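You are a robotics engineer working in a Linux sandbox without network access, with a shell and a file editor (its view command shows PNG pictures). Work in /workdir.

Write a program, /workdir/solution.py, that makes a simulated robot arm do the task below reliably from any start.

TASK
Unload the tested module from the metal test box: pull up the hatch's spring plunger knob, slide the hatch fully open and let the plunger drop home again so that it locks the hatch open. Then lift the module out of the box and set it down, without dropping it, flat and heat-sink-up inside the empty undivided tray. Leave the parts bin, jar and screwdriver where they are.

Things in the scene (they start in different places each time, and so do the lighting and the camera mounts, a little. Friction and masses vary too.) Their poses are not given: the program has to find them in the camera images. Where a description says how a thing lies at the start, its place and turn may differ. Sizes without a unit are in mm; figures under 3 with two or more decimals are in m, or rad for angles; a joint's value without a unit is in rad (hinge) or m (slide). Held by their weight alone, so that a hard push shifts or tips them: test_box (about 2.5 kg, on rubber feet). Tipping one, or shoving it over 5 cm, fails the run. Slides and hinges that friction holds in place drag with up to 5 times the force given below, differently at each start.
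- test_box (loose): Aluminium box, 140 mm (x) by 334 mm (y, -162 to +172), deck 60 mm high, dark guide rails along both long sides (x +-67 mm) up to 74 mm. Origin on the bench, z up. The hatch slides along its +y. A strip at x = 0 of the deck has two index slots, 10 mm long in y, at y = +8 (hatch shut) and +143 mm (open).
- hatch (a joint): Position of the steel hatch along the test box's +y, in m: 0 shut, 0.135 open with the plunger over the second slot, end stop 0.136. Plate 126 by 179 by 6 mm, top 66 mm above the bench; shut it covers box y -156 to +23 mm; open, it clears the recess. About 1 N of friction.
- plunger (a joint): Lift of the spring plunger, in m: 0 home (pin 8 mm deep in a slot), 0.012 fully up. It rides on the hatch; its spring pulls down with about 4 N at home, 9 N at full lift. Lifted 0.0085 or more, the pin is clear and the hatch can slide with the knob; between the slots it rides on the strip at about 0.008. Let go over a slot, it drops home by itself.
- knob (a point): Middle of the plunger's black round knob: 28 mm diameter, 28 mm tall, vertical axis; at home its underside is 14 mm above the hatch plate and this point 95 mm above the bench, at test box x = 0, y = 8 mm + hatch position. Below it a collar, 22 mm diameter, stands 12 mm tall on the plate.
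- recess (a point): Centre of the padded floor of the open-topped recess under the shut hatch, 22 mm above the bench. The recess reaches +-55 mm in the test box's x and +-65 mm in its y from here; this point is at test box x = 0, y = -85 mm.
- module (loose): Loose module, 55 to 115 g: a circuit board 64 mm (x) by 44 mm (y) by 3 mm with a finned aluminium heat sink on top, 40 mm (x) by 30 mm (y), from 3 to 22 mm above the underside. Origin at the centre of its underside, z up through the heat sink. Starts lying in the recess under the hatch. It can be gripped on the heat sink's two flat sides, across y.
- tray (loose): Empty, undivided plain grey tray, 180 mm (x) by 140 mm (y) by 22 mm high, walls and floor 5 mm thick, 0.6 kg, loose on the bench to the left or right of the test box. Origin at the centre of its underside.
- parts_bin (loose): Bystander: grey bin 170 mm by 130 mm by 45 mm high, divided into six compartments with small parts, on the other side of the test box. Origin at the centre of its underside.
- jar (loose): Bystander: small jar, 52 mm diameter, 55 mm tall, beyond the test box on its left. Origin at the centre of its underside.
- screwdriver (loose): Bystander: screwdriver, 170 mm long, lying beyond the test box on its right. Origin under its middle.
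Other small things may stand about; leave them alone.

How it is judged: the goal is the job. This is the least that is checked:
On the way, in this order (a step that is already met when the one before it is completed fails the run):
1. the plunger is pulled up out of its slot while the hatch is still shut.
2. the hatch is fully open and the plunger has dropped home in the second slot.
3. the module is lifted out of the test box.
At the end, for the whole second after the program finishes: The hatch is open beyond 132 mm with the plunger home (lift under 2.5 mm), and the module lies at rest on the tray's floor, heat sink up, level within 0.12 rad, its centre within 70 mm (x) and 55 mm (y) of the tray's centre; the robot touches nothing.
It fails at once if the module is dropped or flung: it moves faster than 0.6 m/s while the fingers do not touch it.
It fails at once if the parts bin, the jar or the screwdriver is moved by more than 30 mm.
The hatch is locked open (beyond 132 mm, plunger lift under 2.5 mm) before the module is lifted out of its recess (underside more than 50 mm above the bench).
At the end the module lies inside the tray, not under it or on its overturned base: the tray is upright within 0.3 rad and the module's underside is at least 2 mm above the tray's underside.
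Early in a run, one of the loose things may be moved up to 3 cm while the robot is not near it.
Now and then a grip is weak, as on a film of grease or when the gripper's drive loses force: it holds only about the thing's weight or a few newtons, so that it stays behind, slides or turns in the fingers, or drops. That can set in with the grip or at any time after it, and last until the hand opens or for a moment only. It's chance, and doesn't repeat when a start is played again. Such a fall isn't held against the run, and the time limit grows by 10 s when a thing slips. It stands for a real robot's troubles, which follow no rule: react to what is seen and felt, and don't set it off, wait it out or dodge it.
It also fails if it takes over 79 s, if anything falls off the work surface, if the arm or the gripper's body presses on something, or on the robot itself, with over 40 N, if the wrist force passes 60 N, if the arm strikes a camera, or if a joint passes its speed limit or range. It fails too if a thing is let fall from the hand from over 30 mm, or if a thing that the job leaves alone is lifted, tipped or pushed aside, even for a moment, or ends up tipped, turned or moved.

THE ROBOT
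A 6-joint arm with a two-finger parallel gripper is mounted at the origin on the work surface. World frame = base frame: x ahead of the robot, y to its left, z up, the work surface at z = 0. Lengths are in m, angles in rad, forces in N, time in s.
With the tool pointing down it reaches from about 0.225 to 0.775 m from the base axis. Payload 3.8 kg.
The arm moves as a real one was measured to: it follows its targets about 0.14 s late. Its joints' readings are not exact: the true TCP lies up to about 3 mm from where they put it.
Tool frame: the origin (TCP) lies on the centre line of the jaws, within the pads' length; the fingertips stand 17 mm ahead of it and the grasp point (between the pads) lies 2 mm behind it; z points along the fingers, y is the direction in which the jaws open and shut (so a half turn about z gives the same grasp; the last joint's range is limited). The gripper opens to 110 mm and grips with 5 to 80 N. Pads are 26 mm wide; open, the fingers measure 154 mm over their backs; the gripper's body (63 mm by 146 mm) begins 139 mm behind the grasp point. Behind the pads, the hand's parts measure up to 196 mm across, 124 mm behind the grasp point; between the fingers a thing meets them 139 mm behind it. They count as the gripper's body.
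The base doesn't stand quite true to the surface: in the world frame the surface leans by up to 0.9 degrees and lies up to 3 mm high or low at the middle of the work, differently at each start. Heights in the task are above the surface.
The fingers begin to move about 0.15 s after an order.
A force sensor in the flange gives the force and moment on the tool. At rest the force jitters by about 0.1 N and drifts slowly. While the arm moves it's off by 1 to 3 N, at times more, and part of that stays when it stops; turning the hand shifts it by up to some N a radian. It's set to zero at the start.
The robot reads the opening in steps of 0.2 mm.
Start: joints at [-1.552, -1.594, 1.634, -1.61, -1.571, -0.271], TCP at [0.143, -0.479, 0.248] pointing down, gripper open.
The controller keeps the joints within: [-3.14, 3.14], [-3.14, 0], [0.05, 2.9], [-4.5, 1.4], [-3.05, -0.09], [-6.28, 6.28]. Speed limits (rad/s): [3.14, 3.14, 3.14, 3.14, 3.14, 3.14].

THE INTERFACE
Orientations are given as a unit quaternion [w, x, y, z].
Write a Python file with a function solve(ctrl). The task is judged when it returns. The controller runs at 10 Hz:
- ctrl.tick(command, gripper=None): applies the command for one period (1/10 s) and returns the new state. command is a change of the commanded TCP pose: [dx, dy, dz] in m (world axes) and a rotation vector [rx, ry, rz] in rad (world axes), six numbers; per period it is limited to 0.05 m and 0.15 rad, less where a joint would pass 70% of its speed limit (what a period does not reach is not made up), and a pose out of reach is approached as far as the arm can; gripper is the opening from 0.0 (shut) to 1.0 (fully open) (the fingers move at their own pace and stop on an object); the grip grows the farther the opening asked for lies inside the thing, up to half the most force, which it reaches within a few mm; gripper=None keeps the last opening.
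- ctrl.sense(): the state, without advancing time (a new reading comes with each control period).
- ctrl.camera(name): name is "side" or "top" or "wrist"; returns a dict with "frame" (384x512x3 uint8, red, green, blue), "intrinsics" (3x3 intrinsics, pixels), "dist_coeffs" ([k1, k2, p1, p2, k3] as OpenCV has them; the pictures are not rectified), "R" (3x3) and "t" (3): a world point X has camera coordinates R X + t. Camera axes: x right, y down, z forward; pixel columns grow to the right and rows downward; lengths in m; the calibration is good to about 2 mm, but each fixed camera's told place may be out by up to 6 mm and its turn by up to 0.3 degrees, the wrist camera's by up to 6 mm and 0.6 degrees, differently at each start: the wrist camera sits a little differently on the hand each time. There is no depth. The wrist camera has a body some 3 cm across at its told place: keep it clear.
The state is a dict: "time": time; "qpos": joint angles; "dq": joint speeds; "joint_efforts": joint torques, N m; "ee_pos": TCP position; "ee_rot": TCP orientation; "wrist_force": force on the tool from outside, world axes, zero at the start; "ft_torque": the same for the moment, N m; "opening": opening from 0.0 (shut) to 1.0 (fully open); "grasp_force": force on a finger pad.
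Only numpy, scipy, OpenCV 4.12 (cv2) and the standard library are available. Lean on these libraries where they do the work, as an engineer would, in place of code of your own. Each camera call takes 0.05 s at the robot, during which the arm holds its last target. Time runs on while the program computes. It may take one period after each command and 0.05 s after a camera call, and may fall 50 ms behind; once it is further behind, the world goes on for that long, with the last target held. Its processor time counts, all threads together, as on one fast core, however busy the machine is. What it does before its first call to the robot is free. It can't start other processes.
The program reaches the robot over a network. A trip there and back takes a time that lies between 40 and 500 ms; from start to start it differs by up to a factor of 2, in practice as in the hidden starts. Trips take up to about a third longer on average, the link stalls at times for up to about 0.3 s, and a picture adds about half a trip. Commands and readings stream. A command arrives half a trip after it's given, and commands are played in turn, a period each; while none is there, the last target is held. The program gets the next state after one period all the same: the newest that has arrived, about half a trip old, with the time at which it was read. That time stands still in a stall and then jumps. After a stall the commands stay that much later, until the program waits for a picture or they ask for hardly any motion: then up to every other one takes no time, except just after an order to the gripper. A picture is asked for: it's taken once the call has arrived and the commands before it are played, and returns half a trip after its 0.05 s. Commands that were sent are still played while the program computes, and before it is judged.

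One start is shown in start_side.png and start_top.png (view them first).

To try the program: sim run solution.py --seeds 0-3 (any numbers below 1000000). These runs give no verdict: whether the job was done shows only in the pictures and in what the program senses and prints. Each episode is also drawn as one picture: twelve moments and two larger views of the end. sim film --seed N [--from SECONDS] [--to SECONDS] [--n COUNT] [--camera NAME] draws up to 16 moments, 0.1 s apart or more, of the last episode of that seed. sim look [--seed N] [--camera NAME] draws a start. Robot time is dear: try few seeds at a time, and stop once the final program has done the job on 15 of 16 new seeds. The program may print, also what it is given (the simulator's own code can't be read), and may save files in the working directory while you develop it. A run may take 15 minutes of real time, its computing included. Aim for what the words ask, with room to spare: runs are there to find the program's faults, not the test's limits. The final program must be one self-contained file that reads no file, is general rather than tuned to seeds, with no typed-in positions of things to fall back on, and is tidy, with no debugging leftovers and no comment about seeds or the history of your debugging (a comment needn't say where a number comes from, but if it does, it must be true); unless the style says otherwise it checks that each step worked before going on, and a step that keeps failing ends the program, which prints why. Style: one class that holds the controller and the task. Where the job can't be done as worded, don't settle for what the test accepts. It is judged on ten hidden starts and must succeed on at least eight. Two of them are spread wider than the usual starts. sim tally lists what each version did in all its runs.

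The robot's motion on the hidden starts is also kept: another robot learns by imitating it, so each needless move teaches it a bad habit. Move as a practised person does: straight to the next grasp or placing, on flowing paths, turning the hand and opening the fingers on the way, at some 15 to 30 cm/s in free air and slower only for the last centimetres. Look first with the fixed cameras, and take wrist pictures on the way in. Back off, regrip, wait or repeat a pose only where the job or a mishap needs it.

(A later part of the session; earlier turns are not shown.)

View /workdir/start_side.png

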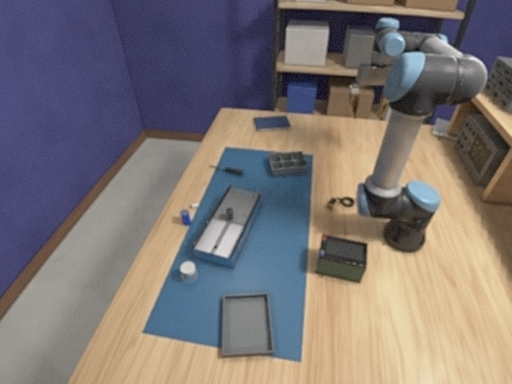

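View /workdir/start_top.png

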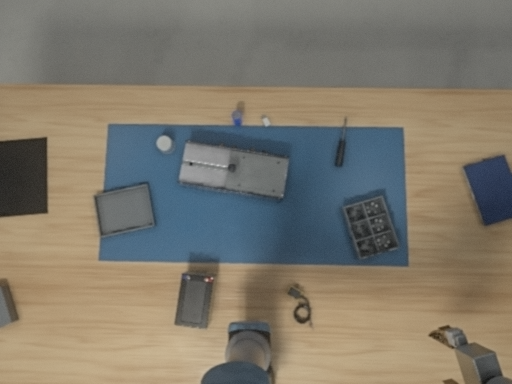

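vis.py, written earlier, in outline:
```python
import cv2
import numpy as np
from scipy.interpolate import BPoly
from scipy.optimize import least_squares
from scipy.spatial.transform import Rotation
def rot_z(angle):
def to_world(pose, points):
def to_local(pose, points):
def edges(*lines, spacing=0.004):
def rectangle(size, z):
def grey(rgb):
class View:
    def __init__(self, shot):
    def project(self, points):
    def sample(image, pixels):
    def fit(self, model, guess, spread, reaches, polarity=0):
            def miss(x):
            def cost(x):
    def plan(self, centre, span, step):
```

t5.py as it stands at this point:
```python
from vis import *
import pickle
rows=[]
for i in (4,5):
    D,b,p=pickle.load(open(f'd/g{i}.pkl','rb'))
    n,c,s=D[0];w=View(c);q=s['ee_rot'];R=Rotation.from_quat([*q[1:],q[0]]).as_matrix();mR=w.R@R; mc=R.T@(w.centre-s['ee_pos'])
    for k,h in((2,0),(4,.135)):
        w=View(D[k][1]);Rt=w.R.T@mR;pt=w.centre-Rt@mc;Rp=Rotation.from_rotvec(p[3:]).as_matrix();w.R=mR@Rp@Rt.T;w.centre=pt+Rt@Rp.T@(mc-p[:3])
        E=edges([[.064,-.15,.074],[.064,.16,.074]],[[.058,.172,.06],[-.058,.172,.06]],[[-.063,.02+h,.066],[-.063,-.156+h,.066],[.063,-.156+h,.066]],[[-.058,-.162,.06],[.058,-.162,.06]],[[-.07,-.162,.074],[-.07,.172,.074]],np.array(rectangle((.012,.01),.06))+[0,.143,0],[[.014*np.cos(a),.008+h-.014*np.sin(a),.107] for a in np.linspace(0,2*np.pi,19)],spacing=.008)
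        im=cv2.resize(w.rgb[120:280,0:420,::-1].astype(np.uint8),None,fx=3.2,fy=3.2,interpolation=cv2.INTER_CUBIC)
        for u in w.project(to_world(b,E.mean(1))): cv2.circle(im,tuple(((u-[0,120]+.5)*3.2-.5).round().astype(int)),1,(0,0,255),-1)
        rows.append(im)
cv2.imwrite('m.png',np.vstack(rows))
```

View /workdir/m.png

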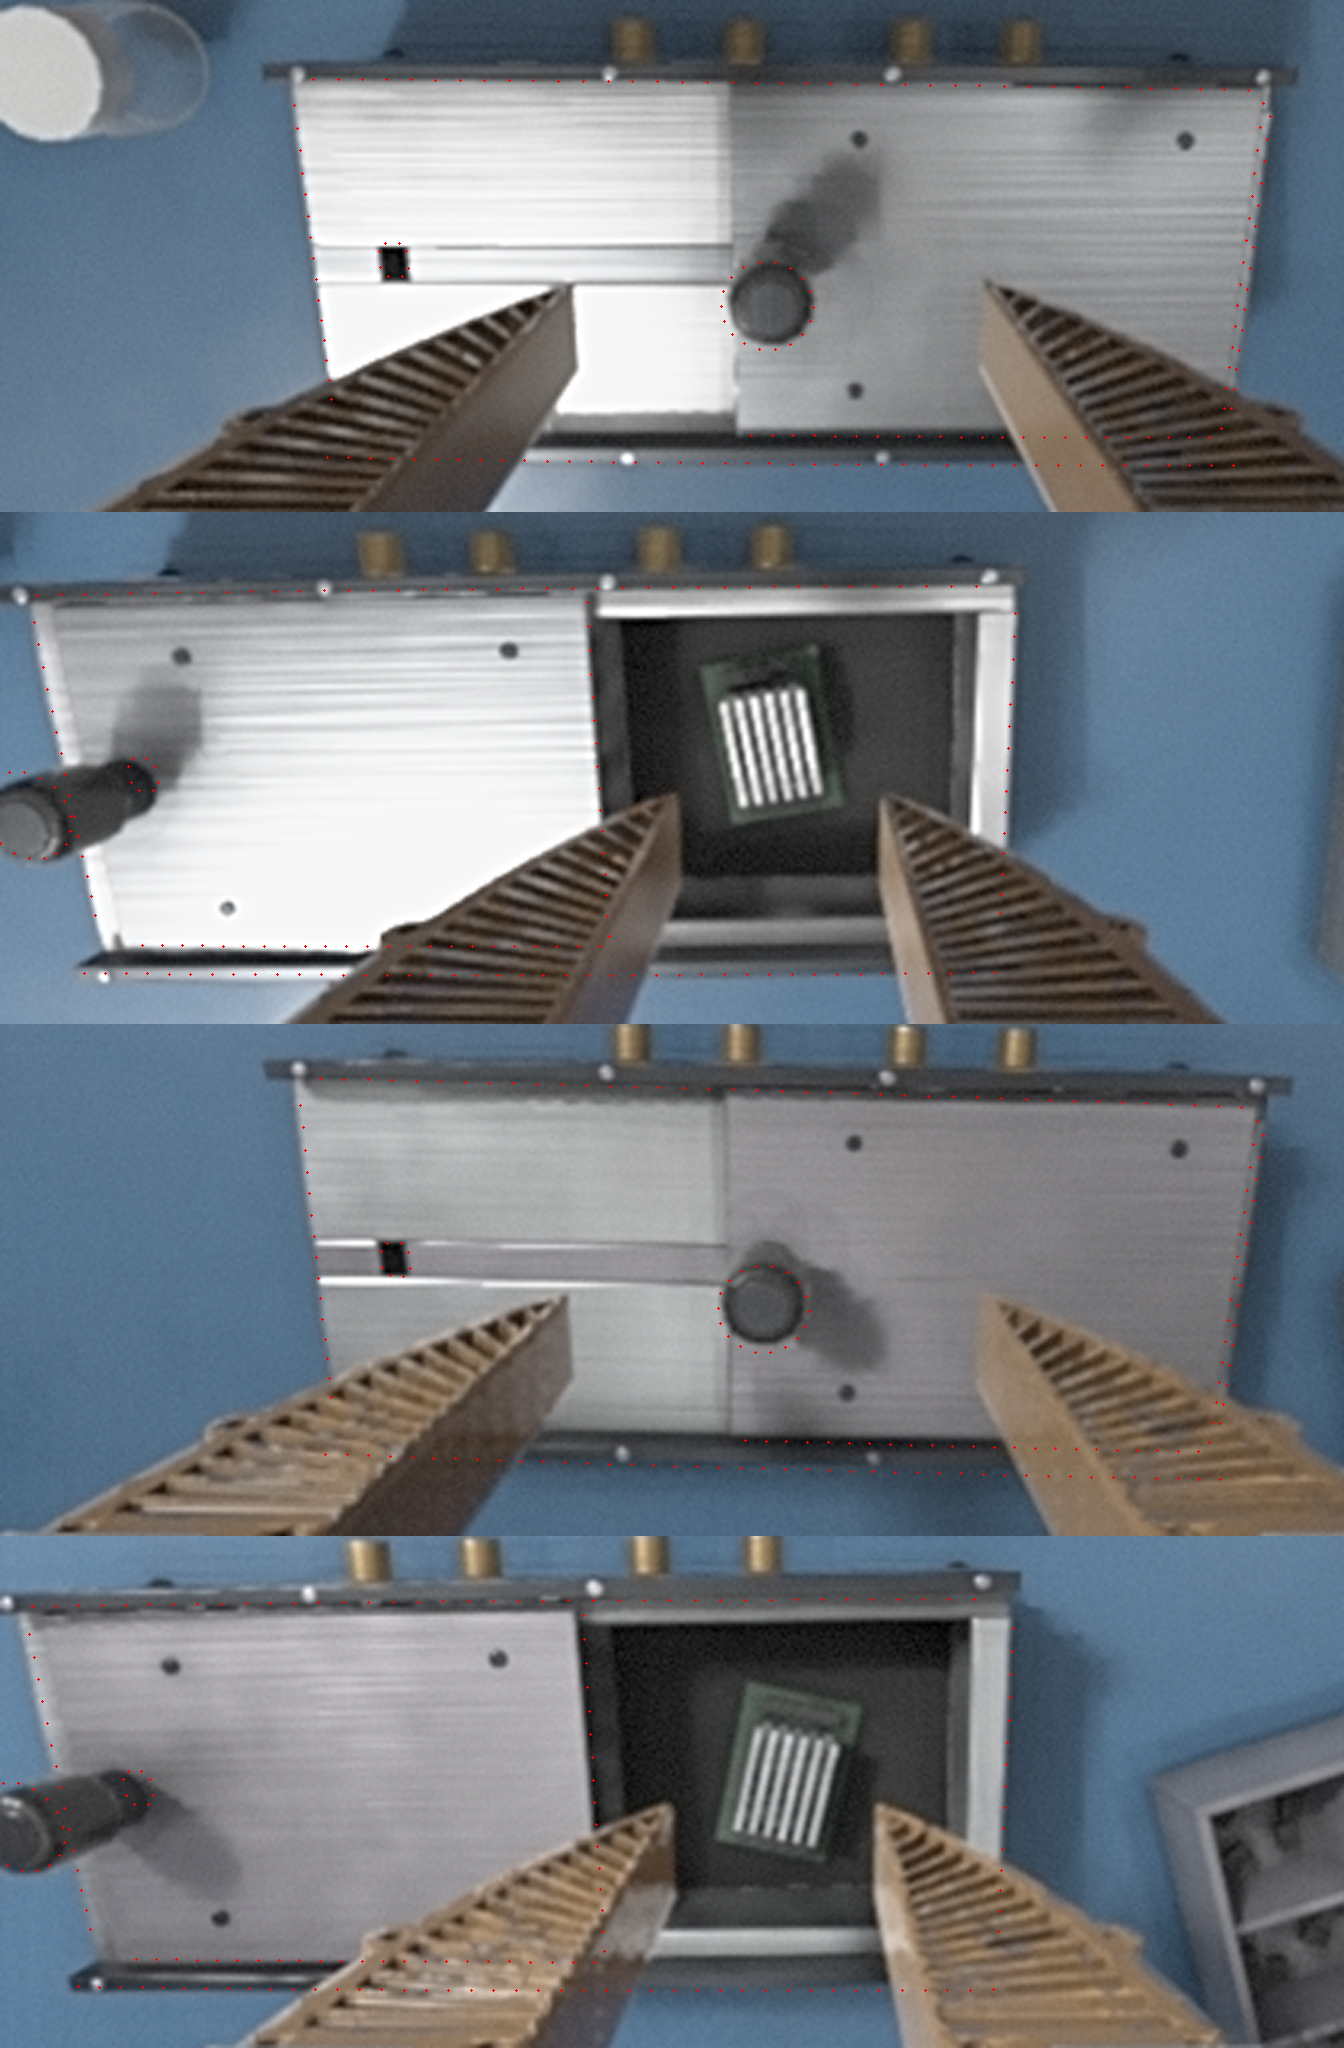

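```bash
cd /workdir; cat > t6.py <<'E'
from vis import *
import pickle
np.set_printoptions(precision=2,suppress=True,linewidth=200)
def disc(r,n=12): return edges([[r*np.cos(a),-r*np.sin(a),0] for a in np.linspace(0,2*np.pi,n+1)],spacing=9)
for i in (4,5):
    D,b,p=pickle.load(open(f'd/g{i}.pkl','rb'))
    n,c,s=D[0];w=View(c);q=s['ee_rot'];R=Rotation.from_quat([*q[1:],q[0]]).as_matrix();mR=w.R@R; mc=R.T@(w.centre-s['ee_pos'])
    for k,h in((2,0),(3,.1355)):
        w=View(D[k][1]);Rt=w.R.T@mR;pt=w.centre-Rt@mc;Rp=Rotation.from_rotvec(p[3:]).as_matrix();w.R=mR@Rp@Rt.T;w.centre=pt+Rt@Rp.T@(mc-p[:3])
        print(i,k)
        for x,y in((.045,-.02),(.045,-.13),(-.045,-.02),(-.045,-.13)):
            r,q=w.fit(lambda p:to_world(b,disc(1)*p[2]+[p[0],p[1]+h,.067]),[x,y,.003],[.01,.01,.001],(4,3,2,1.5),1);print(' screw',r*1e3,q)
        r,q=w.fit(lambda p:to_world(b,disc(1,36)*p[2]+[p[0],p[1]+h,.107]),[0,.008,.0125],[.01,.01,.005],(4,3,2),1);print(' knob',r*1e3,q)
        r,q=w.fit(lambda p:to_world(b,edges(rectangle((1,1),0)[::-1],spacing=.3)*[p[2],p[3],0]+[p[0],p[1],.06]),[0,.143,.012,.01],[.01]*4,(3,2),1);print(' slot',r*1e3,q)
        for nm,E,ax in(('rail',[[.064,-.15+h,.074],[.064,.02+h,.074]],0),('near',[[-.063,.02+h,.066],[-.063,-.05+h,.066]],0),('trail',[[-.04,-.156+h,.066],[.055,-.156+h,.066]],1)):
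            r,q=w.fit(lambda p:to_world(b,edges(E)+np.eye(3)[ax]*p[0]),[0],[.01],(3,2),1);print(' ',nm,r*1e3,q)
E
python3 t6.py
```

```text
4 2
 screw [ 45.37 -20.76   2.53] 1.0
 screw [  46.19 -130.35    2.82] 1.0
 screw [-44.76 -21.29   2.63] 1.0
 screw [ -43.83 -128.34    2.82] 0.75
 knob [ 0.65  6.86 12.61] 1.0
 slot [ -1.68 143.07  12.61   9.  ] 1.0
  rail [-0.14] 0.8604651162790697
  near [2.35] 0.9444444444444444
  trail [-2.83] 1.0
4 3
 screw [ 45.74 -19.25   2.81] 1.0
 screw [  46.72 -129.19    3.01] 1.0
 screw [-44.76 -19.91   2.93] 1.0
 screw [ -43.36 -129.98    2.88] 1.0
 knob [ 0.87  8.28 12.93] 1.0
 slot [  0.38 142.05   9.28   6.97] 0.6875
  rail [0.4] 0.8604651162790697
  near [-0.05] 0.8333333333333334
  trail [0.42] 1.0
5 2
 screw [ 47.14 -19.37   2.47] 1.0
 screw [  48.74 -130.05    2.81] 1.0
 screw [-42.73 -20.47   2.9 ] 1.0
 screw [ -42.77 -129.97    2.37] 1.0
 knob [ 1.98  8.22 12.8 ] 1.0
 slot [  0.18 143.84  12.06   8.32] 1.0
  rail [-0.18] 0.7674418604651163
  near [2.31] 1.0
  trail [-2.82] 1.0
5 3
 screw [ 47.19 -17.89   2.74] 1.0
 screw [  45. -130.    3.] 0.0
 screw [-43.09 -19.13   2.87] 1.0
 screw [ -41.04 -129.15    2.88] 0.9166666666666666
 knob [ 1.75  9.7  12.97] 1.0
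 slot [ -0.49 141.94  14.75  13.07] 0.6875
  rail [0.67] 0.627906976744186
  near [2.06] 0.7222222222222222
  trail [0.8] 1.0
```

```bash
cd /workdir; cat > solution.py <<'E'
"""Lock the test box's hatch open and move the module from the box into the tray.

A pose is (x, y, z, yaw) in the world. The hand always points down; at yaw 0 its jaws
open along the world's y. Lengths are in m, angles in rad, forces in N.
"""
from itertools import product
from types import SimpleNamespace

import cv2
import numpy as np
from scipy.optimize import least_squares
from scipy.spatial.transform import Rotation

cv2.setNumThreads(1)

# The robot
PERIOD = 0.1
MAX_JAWS = 0.110
SPEED, SLIDE_SPEED, NEAR_SPEED, TOUCH_SPEED = 0.28, 0.15, 0.12, 0.008
TURN_SPEED = 1.0
TRIES = 4

# The things, each in its own frame
BOX_SIZE, BOX_MIDDLE_Y, DECK_Z, HATCH_Z = (0.140, 0.334), 0.005, 0.060, 0.066
HATCH_STOP, KNOB_Y, LIFT_ON_STRIP = 0.136, 0.008, 0.008
RECESS, RECESS_SIZE = np.array([0, -0.085, 0.022]), (0.110, 0.130)
BOARD_SIZE, BOARD_Z, SINK_SIZE, SINK_Z = (0.064, 0.044), 0.003, (0.040, 0.030), 0.022
TRAY_SIZE, TRAY_Z, TRAY_WALL = (0.180, 0.140), 0.022, 0.005

# The grips: height of the TCP in the thing's frame, and the jaws' width around it and on it.
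# The module is held lightly, so that it slides in the pads before it is pressed hard.
KNOB_GRIP_Z, KNOB_FREE, KNOB_PINCH, KNOB_PULL = 0.102, 0.056, 0.020, 0.0115
SINK_GRIP_Z, SINK_FREE, SINK_PINCH = 0.025, 0.046, 0.028


# ---------------------------------------------------------------- geometry

def rot_z(angle):
    return cv2.Rodrigues(np.array([0.0, 0.0, angle]))[0]


def to_world(pose, points):
    return np.asarray(points, float) @ rot_z(pose[3]).T + pose[:3]


def to_local(pose, points):
    return (np.asarray(points, float) - pose[:3]) @ rot_z(pose[3])


def at_height(point, z):
    return np.array([point[0], point[1], z])


def within(points, size):
    """Whether points lie over a rectangle centred on the origin."""
    return np.all(abs(points[..., :2]) < np.divide(size, 2), axis=-1)


def nearest_half_turn(yaw, reference):
    return reference + (yaw - reference + np.pi / 2) % np.pi - np.pi / 2


def rounded_path(points, radius):
    """Dense points along a polyline whose corners are rounded."""
    t = np.linspace(0, 1, 40)[1:, None]
    path = [points[0]]
    for corner, after in zip(points[1:-1], points[2:]):
        back, ahead = path[-1] - corner, after - corner
        share = 1.0 if after is points[-1] else 0.5
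        start = corner + back * min(1.0, radius / (np.linalg.norm(back) + 1e-9))
        end = corner + ahead * min(share, radius / (np.linalg.norm(ahead) + 1e-9))
        path.extend((1 - t) * path[-1] + t * start)
        path.extend((1 - t) ** 2 * start + 2 * t * (1 - t) * corner + t ** 2 * end)
    path.extend((1 - t) * path[-1] + t * points[-1])
    return np.array(path)


# ---------------------------------------------------------------- edge models
# A model is an array of short pieces (piece, end, xyz). Where a model has a polarity,
# the brighter side is on a piece's left, seen from above.

def edges(*lines, spacing=0.004):
    pieces = []
    for line in map(np.array, lines):
        for a, b in zip(line, line[1:]):
            cuts = np.linspace(a, b, 2 + int(np.linalg.norm(b - a) / spacing))
            pieces.append(np.stack([cuts[:-1], cuts[1:]], 1))
    return np.concatenate(pieces)


def rectangle(size, z):
    """An anticlockwise outline about the z axis."""
    x, y = np.divide(size, 2)
    return np.array([[x, y, z], [-x, y, z], [-x, -y, z], [x, -y, z], [x, y, z]])


def dark_disc(x, y, z, radius, count):
    angles = np.linspace(0, -2 * np.pi, count + 1)
    return [[x + radius * np.cos(a), y + radius * np.sin(a), z] for a in angles]


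DECK_ENDS = edges([[0.055, 0.172, DECK_Z], [-0.055, 0.172, DECK_Z]],
                  [[-0.055, -0.162, DECK_Z], [0.055, -0.162, DECK_Z]], spacing=0.006)
OPEN_SLOT = edges(rectangle((0.012, 0.009), DECK_Z)[::-1] + [0, 0.143, 0], spacing=0.002)
HATCH_MARKS = edges([[0.0625, -0.150, HATCH_Z], [0.0625, 0.020, HATCH_Z]],
                    [[-0.0625, 0.020, HATCH_Z], [-0.0625, -0.150, HATCH_Z]],
                    *[dark_disc(x, y, 0.067, 0.0028, 12)
                      for x in (-0.045, 0.045) for y in (-0.020, -0.130)], spacing=0.012)
HATCH_END = edges([[-0.055, -0.156, HATCH_Z], [0.055, -0.156, HATCH_Z]], spacing=0.006)
KNOB_RIM = edges(dark_disc(0, KNOB_Y, 0.1075, 0.0128, 36))
MODULE_EDGES = edges(rectangle(BOARD_SIZE, BOARD_Z), rectangle(SINK_SIZE, SINK_Z), spacing=0.005)
TRAY_RIM = edges(rectangle(TRAY_SIZE, TRAY_Z),
                 rectangle(np.subtract(TRAY_SIZE, 2 * TRAY_WALL), TRAY_Z), spacing=0.008)


def box_edges(state, shut):
    """The box's edges for a state (x, y, z, yaw, hatch position, plunger lift)."""
    hatch, lift = state[4:]
    extra = OPEN_SLOT if shut else HATCH_END + [0, hatch, 0]
    return to_world(state, np.concatenate(
        [DECK_ENDS, extra, HATCH_MARKS + [0, hatch, 0], KNOB_RIM + [0, hatch, lift]]))


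def finger_edges(jaws):
    """The fingers' outlines as the wrist camera sees them, in the tool frame."""
    pad = [[-0.010, -0.0002, 0.0135], [0.012, -0.0002, 0.0135], [0.0128, 0, -0.060]]
    back = [[-0.012, 0.0007, 0.0135], [-0.0127, 0.0187, -0.030]]
    finger = edges(pad, back, spacing=0.0025) + [0, jaws / 2, 0]
    return np.concatenate([finger, finger * [1, -1, 1]])


def finger_corners(jaws):
    """For each finger, corners of a wedge that encloses it, in the tool frame."""
    section = (-0.001, 0.015), (0.003, 0.015), (-0.001, -0.110), (0.052, -0.110)
    finger = np.array([[x, jaws / 2 + y, z] for x in (-0.014, 0.014) for y, z in section])
    return finger, finger * [1, -1, 1]


# ---------------------------------------------------------------- pictures

def make_view(shot):
    """A calibrated picture; its mask `clear` is 0 where the scene is hidden."""
    rgb, rotation = np.asarray(shot["frame"], np.float32), np.array(shot["R"], float)
    return SimpleNamespace(rgb=rgb, tone=np.sqrt(rgb), clear=np.ones(rgb.shape[:2], np.float32),
                           K=np.array(shot["intrinsics"], float),
                           dist=np.array(shot["dist_coeffs"], float),
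                           R=rotation, centre=-rotation.T @ shot["t"])


def project(view, points):
    local = ((points - view.centre) @ view.R.T).reshape(-1, 3)
    pixels = cv2.projectPoints(local, np.zeros(3), np.zeros(3), view.K, view.dist)[0]
    return pixels.reshape(*points.shape[:-1], 2)


def sample(image, pixels):
    return cv2.remap(image, pixels.astype(np.float32), None, cv2.INTER_LINEAR)


def hide(view, corners):
    cv2.fillConvexPoly(view.clear, cv2.convexHull(project(view, corners).round().astype(np.int32)), 0)


def grey(rgb):
    return np.exp(-((rgb[..., 0] - rgb[..., 2]) / (rgb.sum(-1) + 1) / 0.08) ** 2)


def green(rgb):
    excess = rgb[..., 1] - np.maximum(rgb[..., 0], rgb[..., 2])
    return np.clip(excess / (rgb[..., 1] + 10) / 0.1, 0, 1)


def search_rectangle(view, size, colour, centre, span, yaws, step, plain=0.0):
    """The best pose, and its score, for a level rectangle in an area of size span about centre.

    A pose scores for the colour inside but not around it and for edges along its outline,
    and loses, by the weight plain, for texture inside.
    """
    half = int(np.hypot(*size) / 2 / step) + 6
    cells = (np.array(span) / 2 / step).astype(int) + half
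    corner = centre - np.append(cells * step, 0)
    to_camera = view.R @ np.column_stack([[step, 0, 0], [0, step, 0], corner - view.centre])
    pixels = cv2.initUndistortRectifyMap(view.K, view.dist, np.linalg.inv(to_camera), np.eye(3),
                                         (2 * cells + 1).tolist(), cv2.CV_32FC2)[0]
    plan, clear = sample(view.rgb, pixels), cv2.erode(sample(view.clear, pixels), np.ones((3, 3)))
    paint = (colour(plan) - 0.3) * clear
    tone = np.log(plan + 10)
    slope = (cv2.Sobel(tone, -1, 1, 0) + 1j * cv2.Sobel(tone, -1, 0, 1)) / 8
    energy = (abs(slope) ** 2).mean(2)
    grain = (slope ** 2).mean(2) / (energy + 0.001) * clear
    texture = np.sqrt(energy) * clear

    x, y = np.meshgrid(*2 * [np.arange(-half, half + 1)])
    results = []
    for yaw in yaws:
        turned = (x + 1j * y) * np.exp(-1j * yaw)
        in_x, in_y = size[0] / 2 / step - abs(turned.real), size[1] / 2 / step - abs(turned.imag)
        depth = np.minimum(in_x, in_y)
        inside = np.clip(depth + 0.5, 0, 1)
        around = np.clip(depth + 4.5, 0, 1) - inside
        rim = np.exp(-depth ** 2 + 2j * yaw) * np.sign(in_y - in_x)
        rim /= abs(rim).sum()
        terms = [(paint, inside / inside.sum() - around / around.sum()),
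                 (grain.real, rim.real), (grain.imag, rim.imag)]
        if plain:
            core = depth * step > 0.025
            terms.append((texture, -plain * core / core.sum()))
        scores = sum(cv2.matchTemplate(np.float32(a), np.float32(b), cv2.TM_CCORR) for a, b in terms)
        _, score, _, cell = cv2.minMaxLoc(scores)
        results.append((np.r_[corner[:2] + np.add(cell, half) * step, corner[2], yaw], score))
    return max(results, key=lambda result: result[1])


def scan_edges(view, pieces, reach, polarity):
    """Look for an edge up to reach pixels to either side of each piece.

    Returns, per piece, the edge's pixel, its normal, its strength and whether it is in sight.
    """
    ends = project(view, pieces)
    middle, along = ends.mean(1), ends[:, 1] - ends[:, 0]
    normal = along[:, ::-1] * [1, -1] / np.linalg.norm(along, axis=1, keepdims=True)
    steps = np.arange(-reach - 1, reach + 1.01, 0.25)
    scan = middle[:, None] + steps[:, None] * normal[:, None]
    profile = sum(sample(view.tone, scan + k * along[:, None]) for k in (-1 / 3, 0, 1 / 3)) / 3
    slope = cv2.GaussianBlur(np.gradient(profile, 0.25, axis=1), (9, 1), 2)
    slope = slope.mean(2) if polarity else abs(slope.mean(2)) + abs(slope[..., 0] - slope[..., 2])
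    inner, offsets = slope[:, 4:-4], steps[4:-4]
    peaks = inner * (inner >= slope[:, 3:-5]) * (inner >= slope[:, 5:-3])
    peaks = peaks * np.exp(-0.5 * (offsets / reach) ** 2)
    in_sight = sample(view.clear, scan).min(1) > 0.5
    return middle + offsets[peaks.argmax(1), None] * normal, normal, peaks.max(1) * in_sight, in_sight


def best_candidate(view, model, candidates, reach, polarity=False):
    """Of some parameter sets for an edge model, the one that meets the most edges."""
    def support(candidate):
        return np.tanh(2 * scan_edges(view, model(candidate), reach, polarity)[2]).sum()
    return max(candidates, key=support)


def fit_edges(view, model, guess, spread, reaches, polarity=False):
    """Fit an edge model, in one round per reach; spread is how far off the guess may be.

    Returns the parameters and the share of the pieces in sight that end up on an edge.
    """
    spread = np.asarray(spread)
    change = np.zeros(len(guess))
    for reach in reaches:
        pixels, normal, strength, in_sight = scan_edges(
            view, model(guess + change * spread), reach, polarity)
        found, tolerance = strength > 0.1, max(0.4, reach / 4)
        if found.sum() < 8:
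            return guess, 0.0

        def miss(x):
            drawn = project(view, model(guess + x * spread)[found].mean(1))
            return ((drawn - pixels[found]) * normal[found]).sum(1)

        change = least_squares(lambda x: np.append(tolerance * np.arctan(miss(x) / tolerance), x),
                               change, method="lm", max_nfev=60, ftol=1e-3, diff_step=1e-4).x
    return guess + change * spread, (abs(miss(change)) < 1).sum() / in_sight.sum()


# ---------------------------------------------------------------- the task

class ModuleUnloader:
    """Holds the controller and what is known of the scene, and does the job."""

    def __init__(self, ctrl):
        self.ctrl = ctrl
        self.state = self.previous = ctrl.sense()
        tool = Rotation.from_quat(self.state["ee_rot"], scalar_first=True).as_matrix()
        self.target = np.append(self.state["ee_pos"], np.arctan2(-tool[0, 1], tool[1, 1]))
        self.jaws = MAX_JAWS
        self.tare = np.zeros(3)
        self.box = self.tray = None
        self.hatch = self.lift = 0.0

        view = make_view(ctrl.camera("wrist"))
        self.told_turn, self.told_place = view.R @ tool, tool.T @ (view.centre - self.target[:3])
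        self.mount_errors = []
        self.measure_mount(view)

    def run(self):
        self.survey()
        view = self.open_hatch()
        self.unload(view)

    # ---- moving and feeling

    def step(self, pose, jaws):
        change = pose - self.target
        self.target, self.jaws, self.previous = pose, jaws, self.state
        self.state = self.ctrl.tick([*change[:3], 0, 0, change[3]], jaws / MAX_JAWS)

    def hold_until(self, done, periods=12):
        for _ in range(periods):
            if done():
                return True
            self.step(self.target, self.jaws)
        return done()

    def move(self, *points, yaw=None, jaws=None, speed=SPEED, accel=0.6, radius=0.04,
             creep=0.0, stop=None):
        """Flow through points, turning the hand and setting the jaws on the way.

        The last stretch, of length creep, is covered at touching speed.
        Returns False if stop() ended the move.
        """
        path = rounded_path([self.target[:3], *points], radius)
        gaps = np.linalg.norm(np.diff(path, axis=0), axis=1) + 1e-9
        along = np.append(0, np.cumsum(gaps))
        covered = along[1:] - gaps / 2
        room = np.clip(np.minimum(covered, along[-1] - creep - covered), 0, None)
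        times = np.append(0, np.cumsum(gaps / np.clip(np.sqrt(2 * accel * room), TOUCH_SPEED, speed)))

        first_yaw, first_jaws = self.target[3], self.jaws
        turn = 0.0 if yaw is None else yaw - first_yaw
        widen = 0.0 if jaws is None else jaws - first_jaws
        count = int(np.ceil(max(times[-1], 2 * abs(turn) / TURN_SPEED) / PERIOD))
        for share in np.arange(1, count + 1) / count:
            place = [np.interp(share * times[-1], times, axis) for axis in path.T]
            eased = np.sin(np.pi / 2 * min(share / 0.8, 1)) ** 2
            self.step(np.append(place, first_yaw + eased * turn), first_jaws + eased * widen)
            if stop and stop():
                return False
        return True

    def descend(self, point, **options):
        """Curve down so as to reach a point from straight above."""
        above = at_height(point, 0.8 * self.target[2] + 0.2 * point[2])
        return self.move(above, point, speed=NEAR_SPEED, accel=0.4, radius=0.02, **options)

    def settle(self):
        """Wait until the readings show the arm at rest at its target."""
        def arrived():
            place, elapsed = self.state["ee_pos"], self.state["time"] - self.previous["time"]
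            return (np.linalg.norm(place - self.target[:3]) < 0.002
                    and np.linalg.norm(place - self.previous["ee_pos"]) < 0.02 * elapsed)
        self.hold_until(arrived, 8)

    def force(self):
        """The force on the tool since the last tare, over the last two readings."""
        return np.add(self.state["wrist_force"], self.previous["wrist_force"]) / 2 - self.tare

    def zero_force(self):
        self.tare = self.tare + self.force()

    def opening(self):
        return self.state["opening"] * MAX_JAWS

    def empty_handed(self):
        return max(self.state["grasp_force"], self.previous["grasp_force"]) < 0.1

    def grip(self, width):
        """Shut the jaws, taring the force up to the touch. Returns whether they hold something."""
        def holding():
            if self.empty_handed():
                self.zero_force()
            return self.state["grasp_force"] > 0.1 and self.opening() < width + 0.009

        self.step(self.target, self.jaws)
        self.step(self.target, width)
        if not self.hold_until(holding):
            return False
        self.step(self.target, width)
        return True

    def release(self, width):
        loose = min(self.opening() + 0.005, width - 0.002)
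        self.step(self.target, width)
        if not self.hold_until(lambda: self.opening() > loose, 20):
            raise RuntimeError("the jaws do not open")

    # ---- looking

    def tool_frame(self, view):
        """The tool's turn and place when a wrist picture, as yet uncorrected, was taken."""
        turn = view.R.T @ self.told_turn
        return turn, view.centre - turn @ self.told_place

    def measure_mount(self, view):
        """Measure, from where the open fingers appear, how the wrist camera really sits."""
        turn, place = self.tool_frame(view)
        fingers = finger_edges(MAX_JAWS)

        def model(error):
            return (fingers @ cv2.Rodrigues(error[3:])[0].T + error[:3]) @ turn.T + place

        shifts = np.linspace(-0.008, 0.008, 7)
        guess = best_candidate(view, model, [np.r_[x, y, 0, 0, 0, 0] for x in shifts for y in shifts], 2.5)
        error, share = fit_edges(view, model, guess, [0.004] * 6, (5, 3, 2))
        if share > 0.7:
            self.mount_errors.append(error)

    def wrist_view(self, measure_mount=False):
        """A wrist picture with the mount's error taken out and the hand masked."""
        view = make_view(self.ctrl.camera("wrist"))
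        self.state = self.ctrl.sense()
        if measure_mount:
            self.measure_mount(view)
        turn, place = self.tool_frame(view)
        error = np.mean(self.mount_errors or [np.zeros(6)], axis=0)
        twist = cv2.Rodrigues(error[3:])[0]
        view.R = self.told_turn @ twist @ turn.T
        view.centre = place + turn @ twist.T @ (self.told_place - error[:3])
        for finger in finger_corners(self.opening()):
            hide(view, finger @ turn.T + place)
        view.clear[3 * len(view.clear) // 4:] = 0
        return view

    def survey(self):
        """Find the box and the tray, roughly, with the top camera."""
        yaws, middle, reach = np.radians(np.arange(-90, 90, 5)), (0.5, 0.0), (0.6, 1.4)
        for _ in range(TRIES):
            view = make_view(self.ctrl.camera("top"))
            deck, box_score = search_rectangle(
                view, BOX_SIZE, grey, at_height(middle, DECK_Z), reach, yaws, 0.006)
            hide(view, to_world(deck, rectangle(BOX_SIZE, 0)))
            rim, tray_score = search_rectangle(
                view, TRAY_SIZE, grey, at_height(middle, TRAY_Z), reach, yaws, 0.006, plain=6)
            if min(box_score, tray_score) > 0.8:
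                self.box = np.append(to_world(deck, [0, -BOX_MIDDLE_Y, -DECK_Z]), deck[3])
                self.tray = rim - [0, 0, TRAY_Z, 0]
                return
        raise RuntimeError("the top camera does not show both the test box and the tray")

    def find_shut_box(self, view):
        """Find the box from above its knob; it may have been moved since the survey."""
        deck, _ = search_rectangle(view, BOX_SIZE, grey, to_world(self.box, [0, BOX_MIDDLE_Y, HATCH_Z]),
                                   (0.1, 0.1), self.box[3] + np.radians(np.arange(-16, 17, 2)), 0.003)
        candidates = []
        for flip, x, y in product((0, np.pi), *2 * [(-0.005, -0.0025, 0, 0.0025, 0.005)]):
            turned = deck + [0, 0, 0, flip]
            candidates.append(np.r_[to_world(turned, [x, y - BOX_MIDDLE_Y, -HATCH_Z]), turned[3], 0, 0])
        guess = best_candidate(view, lambda state: box_edges(state, True), candidates, 2.5, True)
        return self.fit_box(view, guess, [0.01, 0.01, 0.01, 0.05, 0.001, 0.0005])

    def fit_box(self, view, guess, spread):
        state, share = fit_edges(view, lambda s: box_edges(s, guess[4] < 0.01), guess, spread,
                                 (4, 3, 2), True)
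        if share > 0.55:
            self.box, self.hatch, self.lift = state[:4], state[4], state[5]
        return share > 0.55

    def inspect_hatch(self):
        """Measure the box, hatch and plunger anew, given the knob's place. Returns the picture."""
        for _ in range(TRIES):
            view = self.wrist_view()
            guess = np.r_[self.box, self.hatch, 0]
            lengthwise = np.r_[rot_z(self.box[3])[:, 1], 0, 0, 0]
            slide, rise = np.eye(6)[4:]
            for direction, amounts in ((slide, np.arange(-0.045, 0.01, 0.003)),
                                       (lengthwise - slide, np.arange(0, 0.045, 0.003)),
                                       (rise, (0, LIFT_ON_STRIP))):
                guess = best_candidate(view, lambda state: box_edges(state, state[4] < 0.01),
                                       [guess + a * direction for a in amounts], 2.5, True)
            if self.fit_box(view, guess, [0.005, 0.005, 0.002, 0.03, 0.005, 0.005]):
                return view
        raise RuntimeError("the wrist camera cannot make out the hatch")

    def find_tray(self, view):
        """Find the tray from above; it may have been moved since the survey."""
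        rim, score = search_rectangle(view, TRAY_SIZE, grey, at_height(self.tray, self.box[2] + TRAY_Z),
                                      (0.1, 0.1), self.tray[3] + np.radians(np.arange(-18, 19, 2)), 0.003)
        shifts = np.linspace(-0.004, 0.004, 5)
        candidates = [rim + [x, y, z - TRAY_Z, 0] for x, y, z in product(shifts, shifts, (-0.005, 0, 0.005))]

        def model(pose):
            return to_world(pose, TRAY_RIM)

        pose, share = fit_edges(view, model, best_candidate(view, model, candidates, 1.5),
                                [0.005, 0.005, 0.006, 0.05], (2.5, 2, 1.5))
        found = score > 0.5 and share > 0.4
        if found:
            self.tray = pose
        return found

    def find_module(self, view, near, span):
        """The pose of the module, lying heat sink up around a point, or None."""
        board, score = search_rectangle(view, BOARD_SIZE, green, near + [0, 0, BOARD_Z], (span, span),
                                        np.radians(np.arange(-90, 90, 5)), 0.002)
        board[2] = self.floor_under(board)

        def model(pose):
            return to_world(pose, MODULE_EDGES)

        shifts = np.linspace(-0.004, 0.004, 5)
        guess = best_candidate(view, model, [board + [x, y, 0, 0] for x in shifts for y in shifts], 1.5)
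        pose, share = fit_edges(view, model, guess, [0.005, 0.005, 0.0005, 0.1], (3, 2, 1.5))
        return pose if score > 0.5 and share > 0.45 else None

    def floor_under(self, pose):
        """Height of whatever would carry a module at this place."""
        in_box = to_local(self.box, pose[:3])
        if within(in_box - RECESS, RECESS_SIZE):
            return self.box[2] + RECESS[2]
        if within(in_box - [0, BOX_MIDDLE_Y, 0], BOX_SIZE):
            return self.box[2] + HATCH_Z
        if within(to_local(self.tray, pose[:3]), TRAY_SIZE):
            return self.tray[2] + TRAY_WALL
        return self.box[2]

    # ---- the hatch

    def over_knob(self, z):
        return to_world(self.box, [0, KNOB_Y + self.hatch, z])

    def open_hatch(self):
        """Lock the hatch open. Returns a picture that shows this, and the recess."""
        self.move(self.over_knob(0.19), self.over_knob(0.15), yaw=self.box[3], radius=0.15)
        if not any(self.find_shut_box(self.wrist_view(measure_mount=True)) for _ in range(TRIES)):
            raise RuntimeError("the wrist camera cannot make out the test box")

        for _ in range(TRIES):
            slid = self.pull_knob() and self.slide_hatch()
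            self.release(KNOB_FREE)
            if slid:
                self.move(self.over_knob(0.15), to_world(self.box, [0, -0.055, 0.14]), radius=0.03)
                view = self.inspect_hatch()
                if self.hatch > 0.131 and self.lift < LIFT_ON_STRIP / 2:
                    return view
                self.move(self.over_knob(0.15))
            print("The hatch is not locked open yet: gripping the knob again.")
            self.inspect_hatch()
        raise RuntimeError("the hatch does not lock open")

    def pull_knob(self):
        """Grip the knob and pull it up. Returns whether the hand feels the spring."""
        resting = LIFT_ON_STRIP if self.lift > LIFT_ON_STRIP / 2 else 0.0
        self.descend(self.over_knob(KNOB_GRIP_Z + resting),
                     yaw=nearest_half_turn(self.box[3], self.target[3]), jaws=KNOB_FREE - 0.01)
        if not self.grip(KNOB_PINCH):
            return False
        self.move(at_height(self.state["ee_pos"], self.target[2] + KNOB_PULL - resting), accel=0.2)
        self.settle()
        return self.force()[2] < -5.5

    def slide_hatch(self):
        """Slide the hatch to its end stop. Returns False if the pin turns out to be in its slot."""
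        along = rot_z(self.box[3])[:, 1]
        start = self.target[:3]
        end = start + along * (HATCH_STOP + 0.0003 - self.hatch) - [0, 0, 0.001]

        def drag():
            return -self.force() @ along

        def box_may_follow():
            setting_off = (self.state["ee_pos"] - start) @ along < 0.03
            spring_lost = self.force()[2] > -5.5
            return drag() > ((3.5 if spring_lost else 7.0) if setting_off else 15.0)

        for stop in box_may_follow, lambda: drag() > 15.0:
            finished = self.move(end, speed=SLIDE_SPEED, accel=0.15, stop=stop)
            self.settle()
            self.hatch = HATCH_STOP - (end - self.target[:3]) @ along
            if finished:
                return True
            self.inspect_hatch()
            if self.hatch < 0.004:
                break
        return False

    # ---- the module

    def unload(self, view):
        """Move the module into the tray, picking it up again if it slips."""
        near = to_world(self.box, RECESS)
        module = self.find_module(view, near, 0.1)
        for _ in range(TRIES):
            if module is None:
                module = self.look_for_module(near)
            if self.in_tray(module):
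                return
            if self.pick(module) and self.carry() and self.set_down():
                self.move(self.target[:3] + [0, 0, 0.07])
                near = at_height(self.target, self.floor_under(self.target))
                module = self.find_module(self.wrist_view(), near, 0.1)
                if module is not None and self.in_tray(module):
                    return
            print("The module is not in the tray yet: looking for it.")
            near, module = self.previous["ee_pos"], None
        raise RuntimeError("the module keeps slipping from the fingers")

    def in_tray(self, module):
        corners = to_local(self.tray, to_world(module, rectangle(BOARD_SIZE, 0)))
        return within(corners, np.subtract(TRAY_SIZE, 2 * TRAY_WALL + 0.004)).all()

    def look_for_module(self, near):
        raise RuntimeError("the module is not to be seen lying heat sink up")

    def pick(self, module):
        """Grip the heat sink. Returns whether the jaws hold it."""
        self.zero_force()
        reached = self.descend(module[:3] + [0, 0, SINK_GRIP_Z], jaws=SINK_FREE,
                               yaw=nearest_half_turn(module[3], self.target[3]),
                               stop=lambda: self.force()[2] > 8)
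        return reached and self.grip(SINK_PINCH)

    def carry(self):
        """Lift the module over the rails and the knob and bring it above the tray."""
        start, goal = self.target[:3], at_height(self.tray, self.box[2] + SINK_GRIP_Z + 0.06)
        knob_gap = np.linalg.norm((np.linspace(start, goal) - self.over_knob(0))[:, :2], axis=1).min()
        height = self.box[2] + SINK_GRIP_Z + (0.135 if knob_gap < 0.075 else 0.11)
        return self.move(at_height(start, height), at_height(goal, height), goal, stop=self.empty_handed)

    def set_down(self):
        """Lower the module until the tray's floor is felt, and let go."""
        for _ in range(TRIES):
            view = self.wrist_view()
            hide(view, to_world(self.target, rectangle(np.add(BOARD_SIZE, 0.012), -SINK_GRIP_Z)))
            if self.find_tray(view):
                break
        else:
            raise RuntimeError("the wrist camera cannot make out the tray")
        rest = self.tray[:3] + [0, 0, TRAY_WALL + SINK_GRIP_Z]
        self.zero_force()
        self.descend(rest - [0, 0, 0.01], creep=0.014,
                     stop=lambda: self.force()[2] > 3.5 or self.empty_handed())
        if self.empty_handed():
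            return False
        self.step(np.append(self.state["ee_pos"], self.target[3]), self.jaws)
        self.release(SINK_FREE)
        return True


def solve(ctrl):
    try:
        ModuleUnloader(ctrl).run()
    except RuntimeError as reason:
        print(f"Stopped: {reason}.")
    else:
        print("The hatch is locked open and the module lies in the tray.")
E
cat > dbg.py <<'E'

# ---- dev logging
import pickle,os,sys
np.set_printoptions(precision=1,suppress=True,linewidth=200)
_S=[];_L=[];_O=[]
_fe=fit_edges
def fit_edges(view,model,guess,*a,**k):
    r=_fe(view,model,guess,*a,**k); print(' fit',sys._getframe(1).f_code.co_name,r[0]*1e3,'%.2f'%r[1]); _O.append((len(_S)-1,project(view,model(r[0]).mean(1)))); return r
_sr=search_rectangle
def search_rectangle(*a,**k):
    r=_sr(*a,**k); print(' search',sys._getframe(1).f_code.co_name,r[0]*1e3,'%.2f'%r[1]); return r
_mv=make_view
def make_view(s):
    v=_mv(s); _S.append(v); return v
_ph=['']
def _wrap(n):
    f=getattr(ModuleUnloader,n)
    def g(self,*a,**k):
        _ph.append(n); r=f(self,*a,**k); _ph.pop(); s=self.state
        print('%.1f'%s['time'],n,r,'ee',s['ee_pos']*1e3,'d',(s['ee_pos']-self.target[:3])*1e3,'F',self.force()@rot_z(self.target[3]),'%.1f %.1f'%(s['opening']*110,s['grasp_force'])); return r
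    setattr(ModuleUnloader,n,g)
for _n in('grip','pull_knob','slide_hatch','carry','set_down'):_wrap(_n)
_st=ModuleUnloader.step
def _step(self,p,j):
    _st(self,p,j);s=self.state
    _L.append('%.2f %s %s %s %s %.1f %.1f %.1f'%(s['time'],_ph[-1],p*1e3,s['ee_pos']*1e3,(s['wrist_force']-self.tare)@rot_z(p[3]),j*1e3,s['opening']*110,s['grasp_force']))
ModuleUnloader.step=_step
_solve=solve
def solve(ctrl):
    try:_solve(ctrl)
    finally:
        import zlib
        k='%04x'%(zlib.crc32(_S[1].R.tobytes())&0xffff);print('log',k)
        open(f'L/{k}.txt','w').write('\n'.join(_L))
        for v in _S: v.rgb=v.rgb.astype(np.uint8);v.tone=None
        pickle.dump((_S,_O),open(f'L/{k}.pkl','wb'))
E
cat > show.py <<'E'
import pickle,sys,cv2,numpy as np
o=[]
for a in sys.argv[1:]:
    k,*ix=a.split(':');S,O=pickle.load(open(f'L/{k}.pkl','rb'))
    for i in ([int(j) for j in ix] or range(2,len(S))):
        im=cv2.resize(S[i].rgb[50:310,:470,::-1],None,fx=2,fy=2,interpolation=cv2.INTER_CUBIC)
        for j,P in O:
            if j==i:
                for p in P: cv2.circle(im,tuple(((p-[0,50]+.5)*2-.5).round().astype(int).tolist()),1,(0,0,255),-1)
        cv2.putText(im,f'{k}:{i}',(5,20),0,.7,(0,255,255),2);o.append(im)
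if len(o)%2:o.append(o[0]*0)
cv2.imwrite('m.png',np.vstack([np.hstack(o[i:i+2]) for i in range(0,len(o),2)]))
E
mkdir -p L; cat solution.py dbg.py > dev.py; sim run dev.py --seeds 0-2
```

```text
seed 0: ran (18.77 s, 0.56 s of it while the program computed)
  peaks (forces smoothed over 0.04 s; joint_speed as a share of its limit): {'wrist_N': 21.95, 'joint_speed': 0.21}
  printed:
     fit measure_mount [ 4.2 -1.3 -0.8 -3.4  1.1 -2.2] 0.96
     search survey [ 626.    36.    60.  -261.8] 1.59
     search survey [440.  390.   22.   87.3] 1.52
     fit measure_mount [ 5.  -0.8  1.3 -2.2 -0.3 -2.1] 0.84
     search find_shut_box [ 617.    39.    66.  -261.8] 1.18
     fit fit_box [ 617.9   33.5    5.2 -267.5   -1.    -0.3] 0.97
    5.1 grip True ee [619.7  40.3 107.2] d [-0.  0.  0.] F [-0.3  0.1  0.1] 24.2 39.9
    5.8 pull_knob True ee [619.6  40.3 117.3] d [-0.2 -0.  -1.3] F [ 3.1  0.1 -7.9] 24.2 39.9
    7.9 slide_hatch True ee [656.2 171.7 117.1] d [ 0.2 -1.  -0.6] F [ 7.  -2.  -7.6] 24.2 39.9
     fit fit_box [ 615.8   34.2    6.  -266.8  134.7   -1.1] 0.89
     search find_module [603.4 -43.8  31.  -87.3] 0.61
     fit find_module [ 600.2  -42.6   28.  -108.1] 0.85
    11.7 grip True ee [600.2 -42.6  53. ] d [-0. -0.  0.] F [0.2 0.1 0.6] 28.4 10.0
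    14.2 carry True ee [441.2 387.  111.8] d [ 1.2 -3.  20.8] F [-0.5  1.4  0.3] 28.3 10.6
     search find_tray [440.  372.   28.  122.2] 1.01
     fit find_tray [436.3 374.    6.9  90. ] 0.89
    16.4 set_down True ee [436.6 374.1  38.6] d [0. 0. 0.] F [ 0.2 -0.1  0.4] 44.7 0.0
     search find_module [436.6 374.1  14.9 -87.3] 0.94
     fit find_module [ 436.3  374.8   11.9 -101.7] 0.95
    The hatch is locked open and the module lies in the tray.
    log 6b70
seed 1: ran (19.12 s, 0.56 s of it while the program computed)
  peaks (forces smoothed over 0.04 s; joint_speed as a share of its limit): {'wrist_N': 22.33, 'joint_speed': 0.2}
  printed:
     fit measure_mount [ 3.4  4.3  0.4 -0.5  1.6 -3. ] 0.97
     search survey [674.   42.   60.  261.8] 1.57
     search survey [ 530.  -282.    22.   872.7] 1.30
     fit measure_mount [ 4.6  4.7  5.5 -0.8 -0.1 -2.3] 0.79
     search find_shut_box [683.   36.   66.  296.7] 1.10
     fit fit_box [685.2  32.6   2.3 289.3  -0.1  -0.2] 0.90
    5.4 grip True ee [683.   40.3 104.4] d [-0.   0.1  0. ] F [-0.3  1.2  0.8] 24.2 40.0
    6.1 pull_knob True ee [682.8  40.4 113.9] d [-0.1  0.1 -1.9] F [ 1.9 -0.6 -7.8] 24.2 40.0
    8.2 slide_hatch True ee [644.4 170.4 114.3] d [ 0.3 -0.6 -0.5] F [ 5.3 -2.7 -7.9] 24.2 40.0
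     fit fit_box [682.5  32.3   2.5 289.2 134.7  -3.3] 0.82
     search find_module [704.8 -51.1  27.5 261.8] 0.72
     fit find_module [704.3 -50.7  24.5 225. ] 0.92
    12.2 grip True ee [704.3 -50.7  49.5] d [-0. -0.  0.] F [ 0.2 -0.1 -0.1] 28.3 10.2
    14.1 carry True ee [ 532.  -279.7  107.9] d [ 2.   2.3 20.4] F [-0.6  0.2 -0.3] 28.3 10.2
     search find_tray [ 557.  -303.    24.5  872.7] 1.10
     fit find_tray [ 556.9 -302.6    4.   868.7] 0.99
    16.7 set_down True ee [ 557.3 -302.8   33.6] d [ 0.1 -0.1  0.1] F [ 0.3 -0.3  2.9] 39.5 0.0
     search find_module [ 557.2 -302.8   12.   174.5] 0.87
     fit find_module [ 556.8 -303.8    9.1  233.1] 0.89
    The hatch is locked open and the module lies in the tray.
    log 6c1f
seed 2: ran (19.25 s, 0.55 s of it while the program computed)
  peaks (forces smoothed over 0.04 s; joint_speed as a share of its limit): {'wrist_N': 14.26, 'joint_speed': 0.22}
  printed:
     fit measure_mount [ 5.  -1.1  2.1  1.1  0.9  1.9] 0.97
     search survey [ 458.   -72.    60.  -261.8] 1.51
     search survey [548.  438.   22.  785.4] 1.41
     fit measure_mount [ 4.7 -0.9  1.4  3.1  1.2  2.7] 0.87
     search find_shut_box [ 455.   -75.    66.  -226.9] 1.06
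     fit fit_box [ 456.4  -83.4   -0.8 -228.3   -0.5   -0.2] 0.98
    4.5 grip True ee [458.1 -76.2 101.2] d [-0. -0.  0.] F [ 0.2 -0.3  0.7] 24.4 40.0
    5.3 pull_knob True ee [457.9 -76.2 111.4] d [-0.2 -0.  -1.3] F [ 2.1 -1.4 -8.2] 24.4 40.0
    7.3 slide_hatch True ee [489.1  56.2 111.5] d [ 0.  -0.9 -0.3] F [ 4.1 -2.6 -8.4] 24.4 40.0
     fit fit_box [ 454.3  -83.2   -0.2 -224.1  134.4   -0.8] 0.91
     search find_module [ 439.4 -162.1   24.8 -523.6] 0.70
     fit find_module [ 438.5 -162.4   21.8 -533.2] 0.78
    11.3 grip True ee [ 438.5 -162.4   46.8] d [-0. -0.  0.] F [-0.2  0.   0.5] 28.3 11.2
    14.5 carry True ee [547.6 435.7 120.4] d [-0.4 -2.3 35.6] F [-0.3  1.6 -0.7] 28.3 11.6
     search find_tray [551.  447.   21.8 820.3] 0.99
     fit find_tray [553.1 449.    5.  813.7] 0.91
    16.8 set_down True ee [553.2 449.1  35.9] d [0. 0. 0.] F [ 0.4 -0.5  1.7] 43.8 0.0
     search find_module [ 553.2  449.1   13.  -523.6] 0.92
     fit find_module [ 553.   449.3   10.  -523.2] 0.99
    The hatch is locked open and the module lies in the tray.
    log 91a0
seed 0 drawn, picture: /workdir/pics/film_9_0.png
seed 1 drawn, picture: /workdir/pics/film_9_1.png
seed 2 drawn, picture: /workdir/pics/film_9_2.png
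3 run
```

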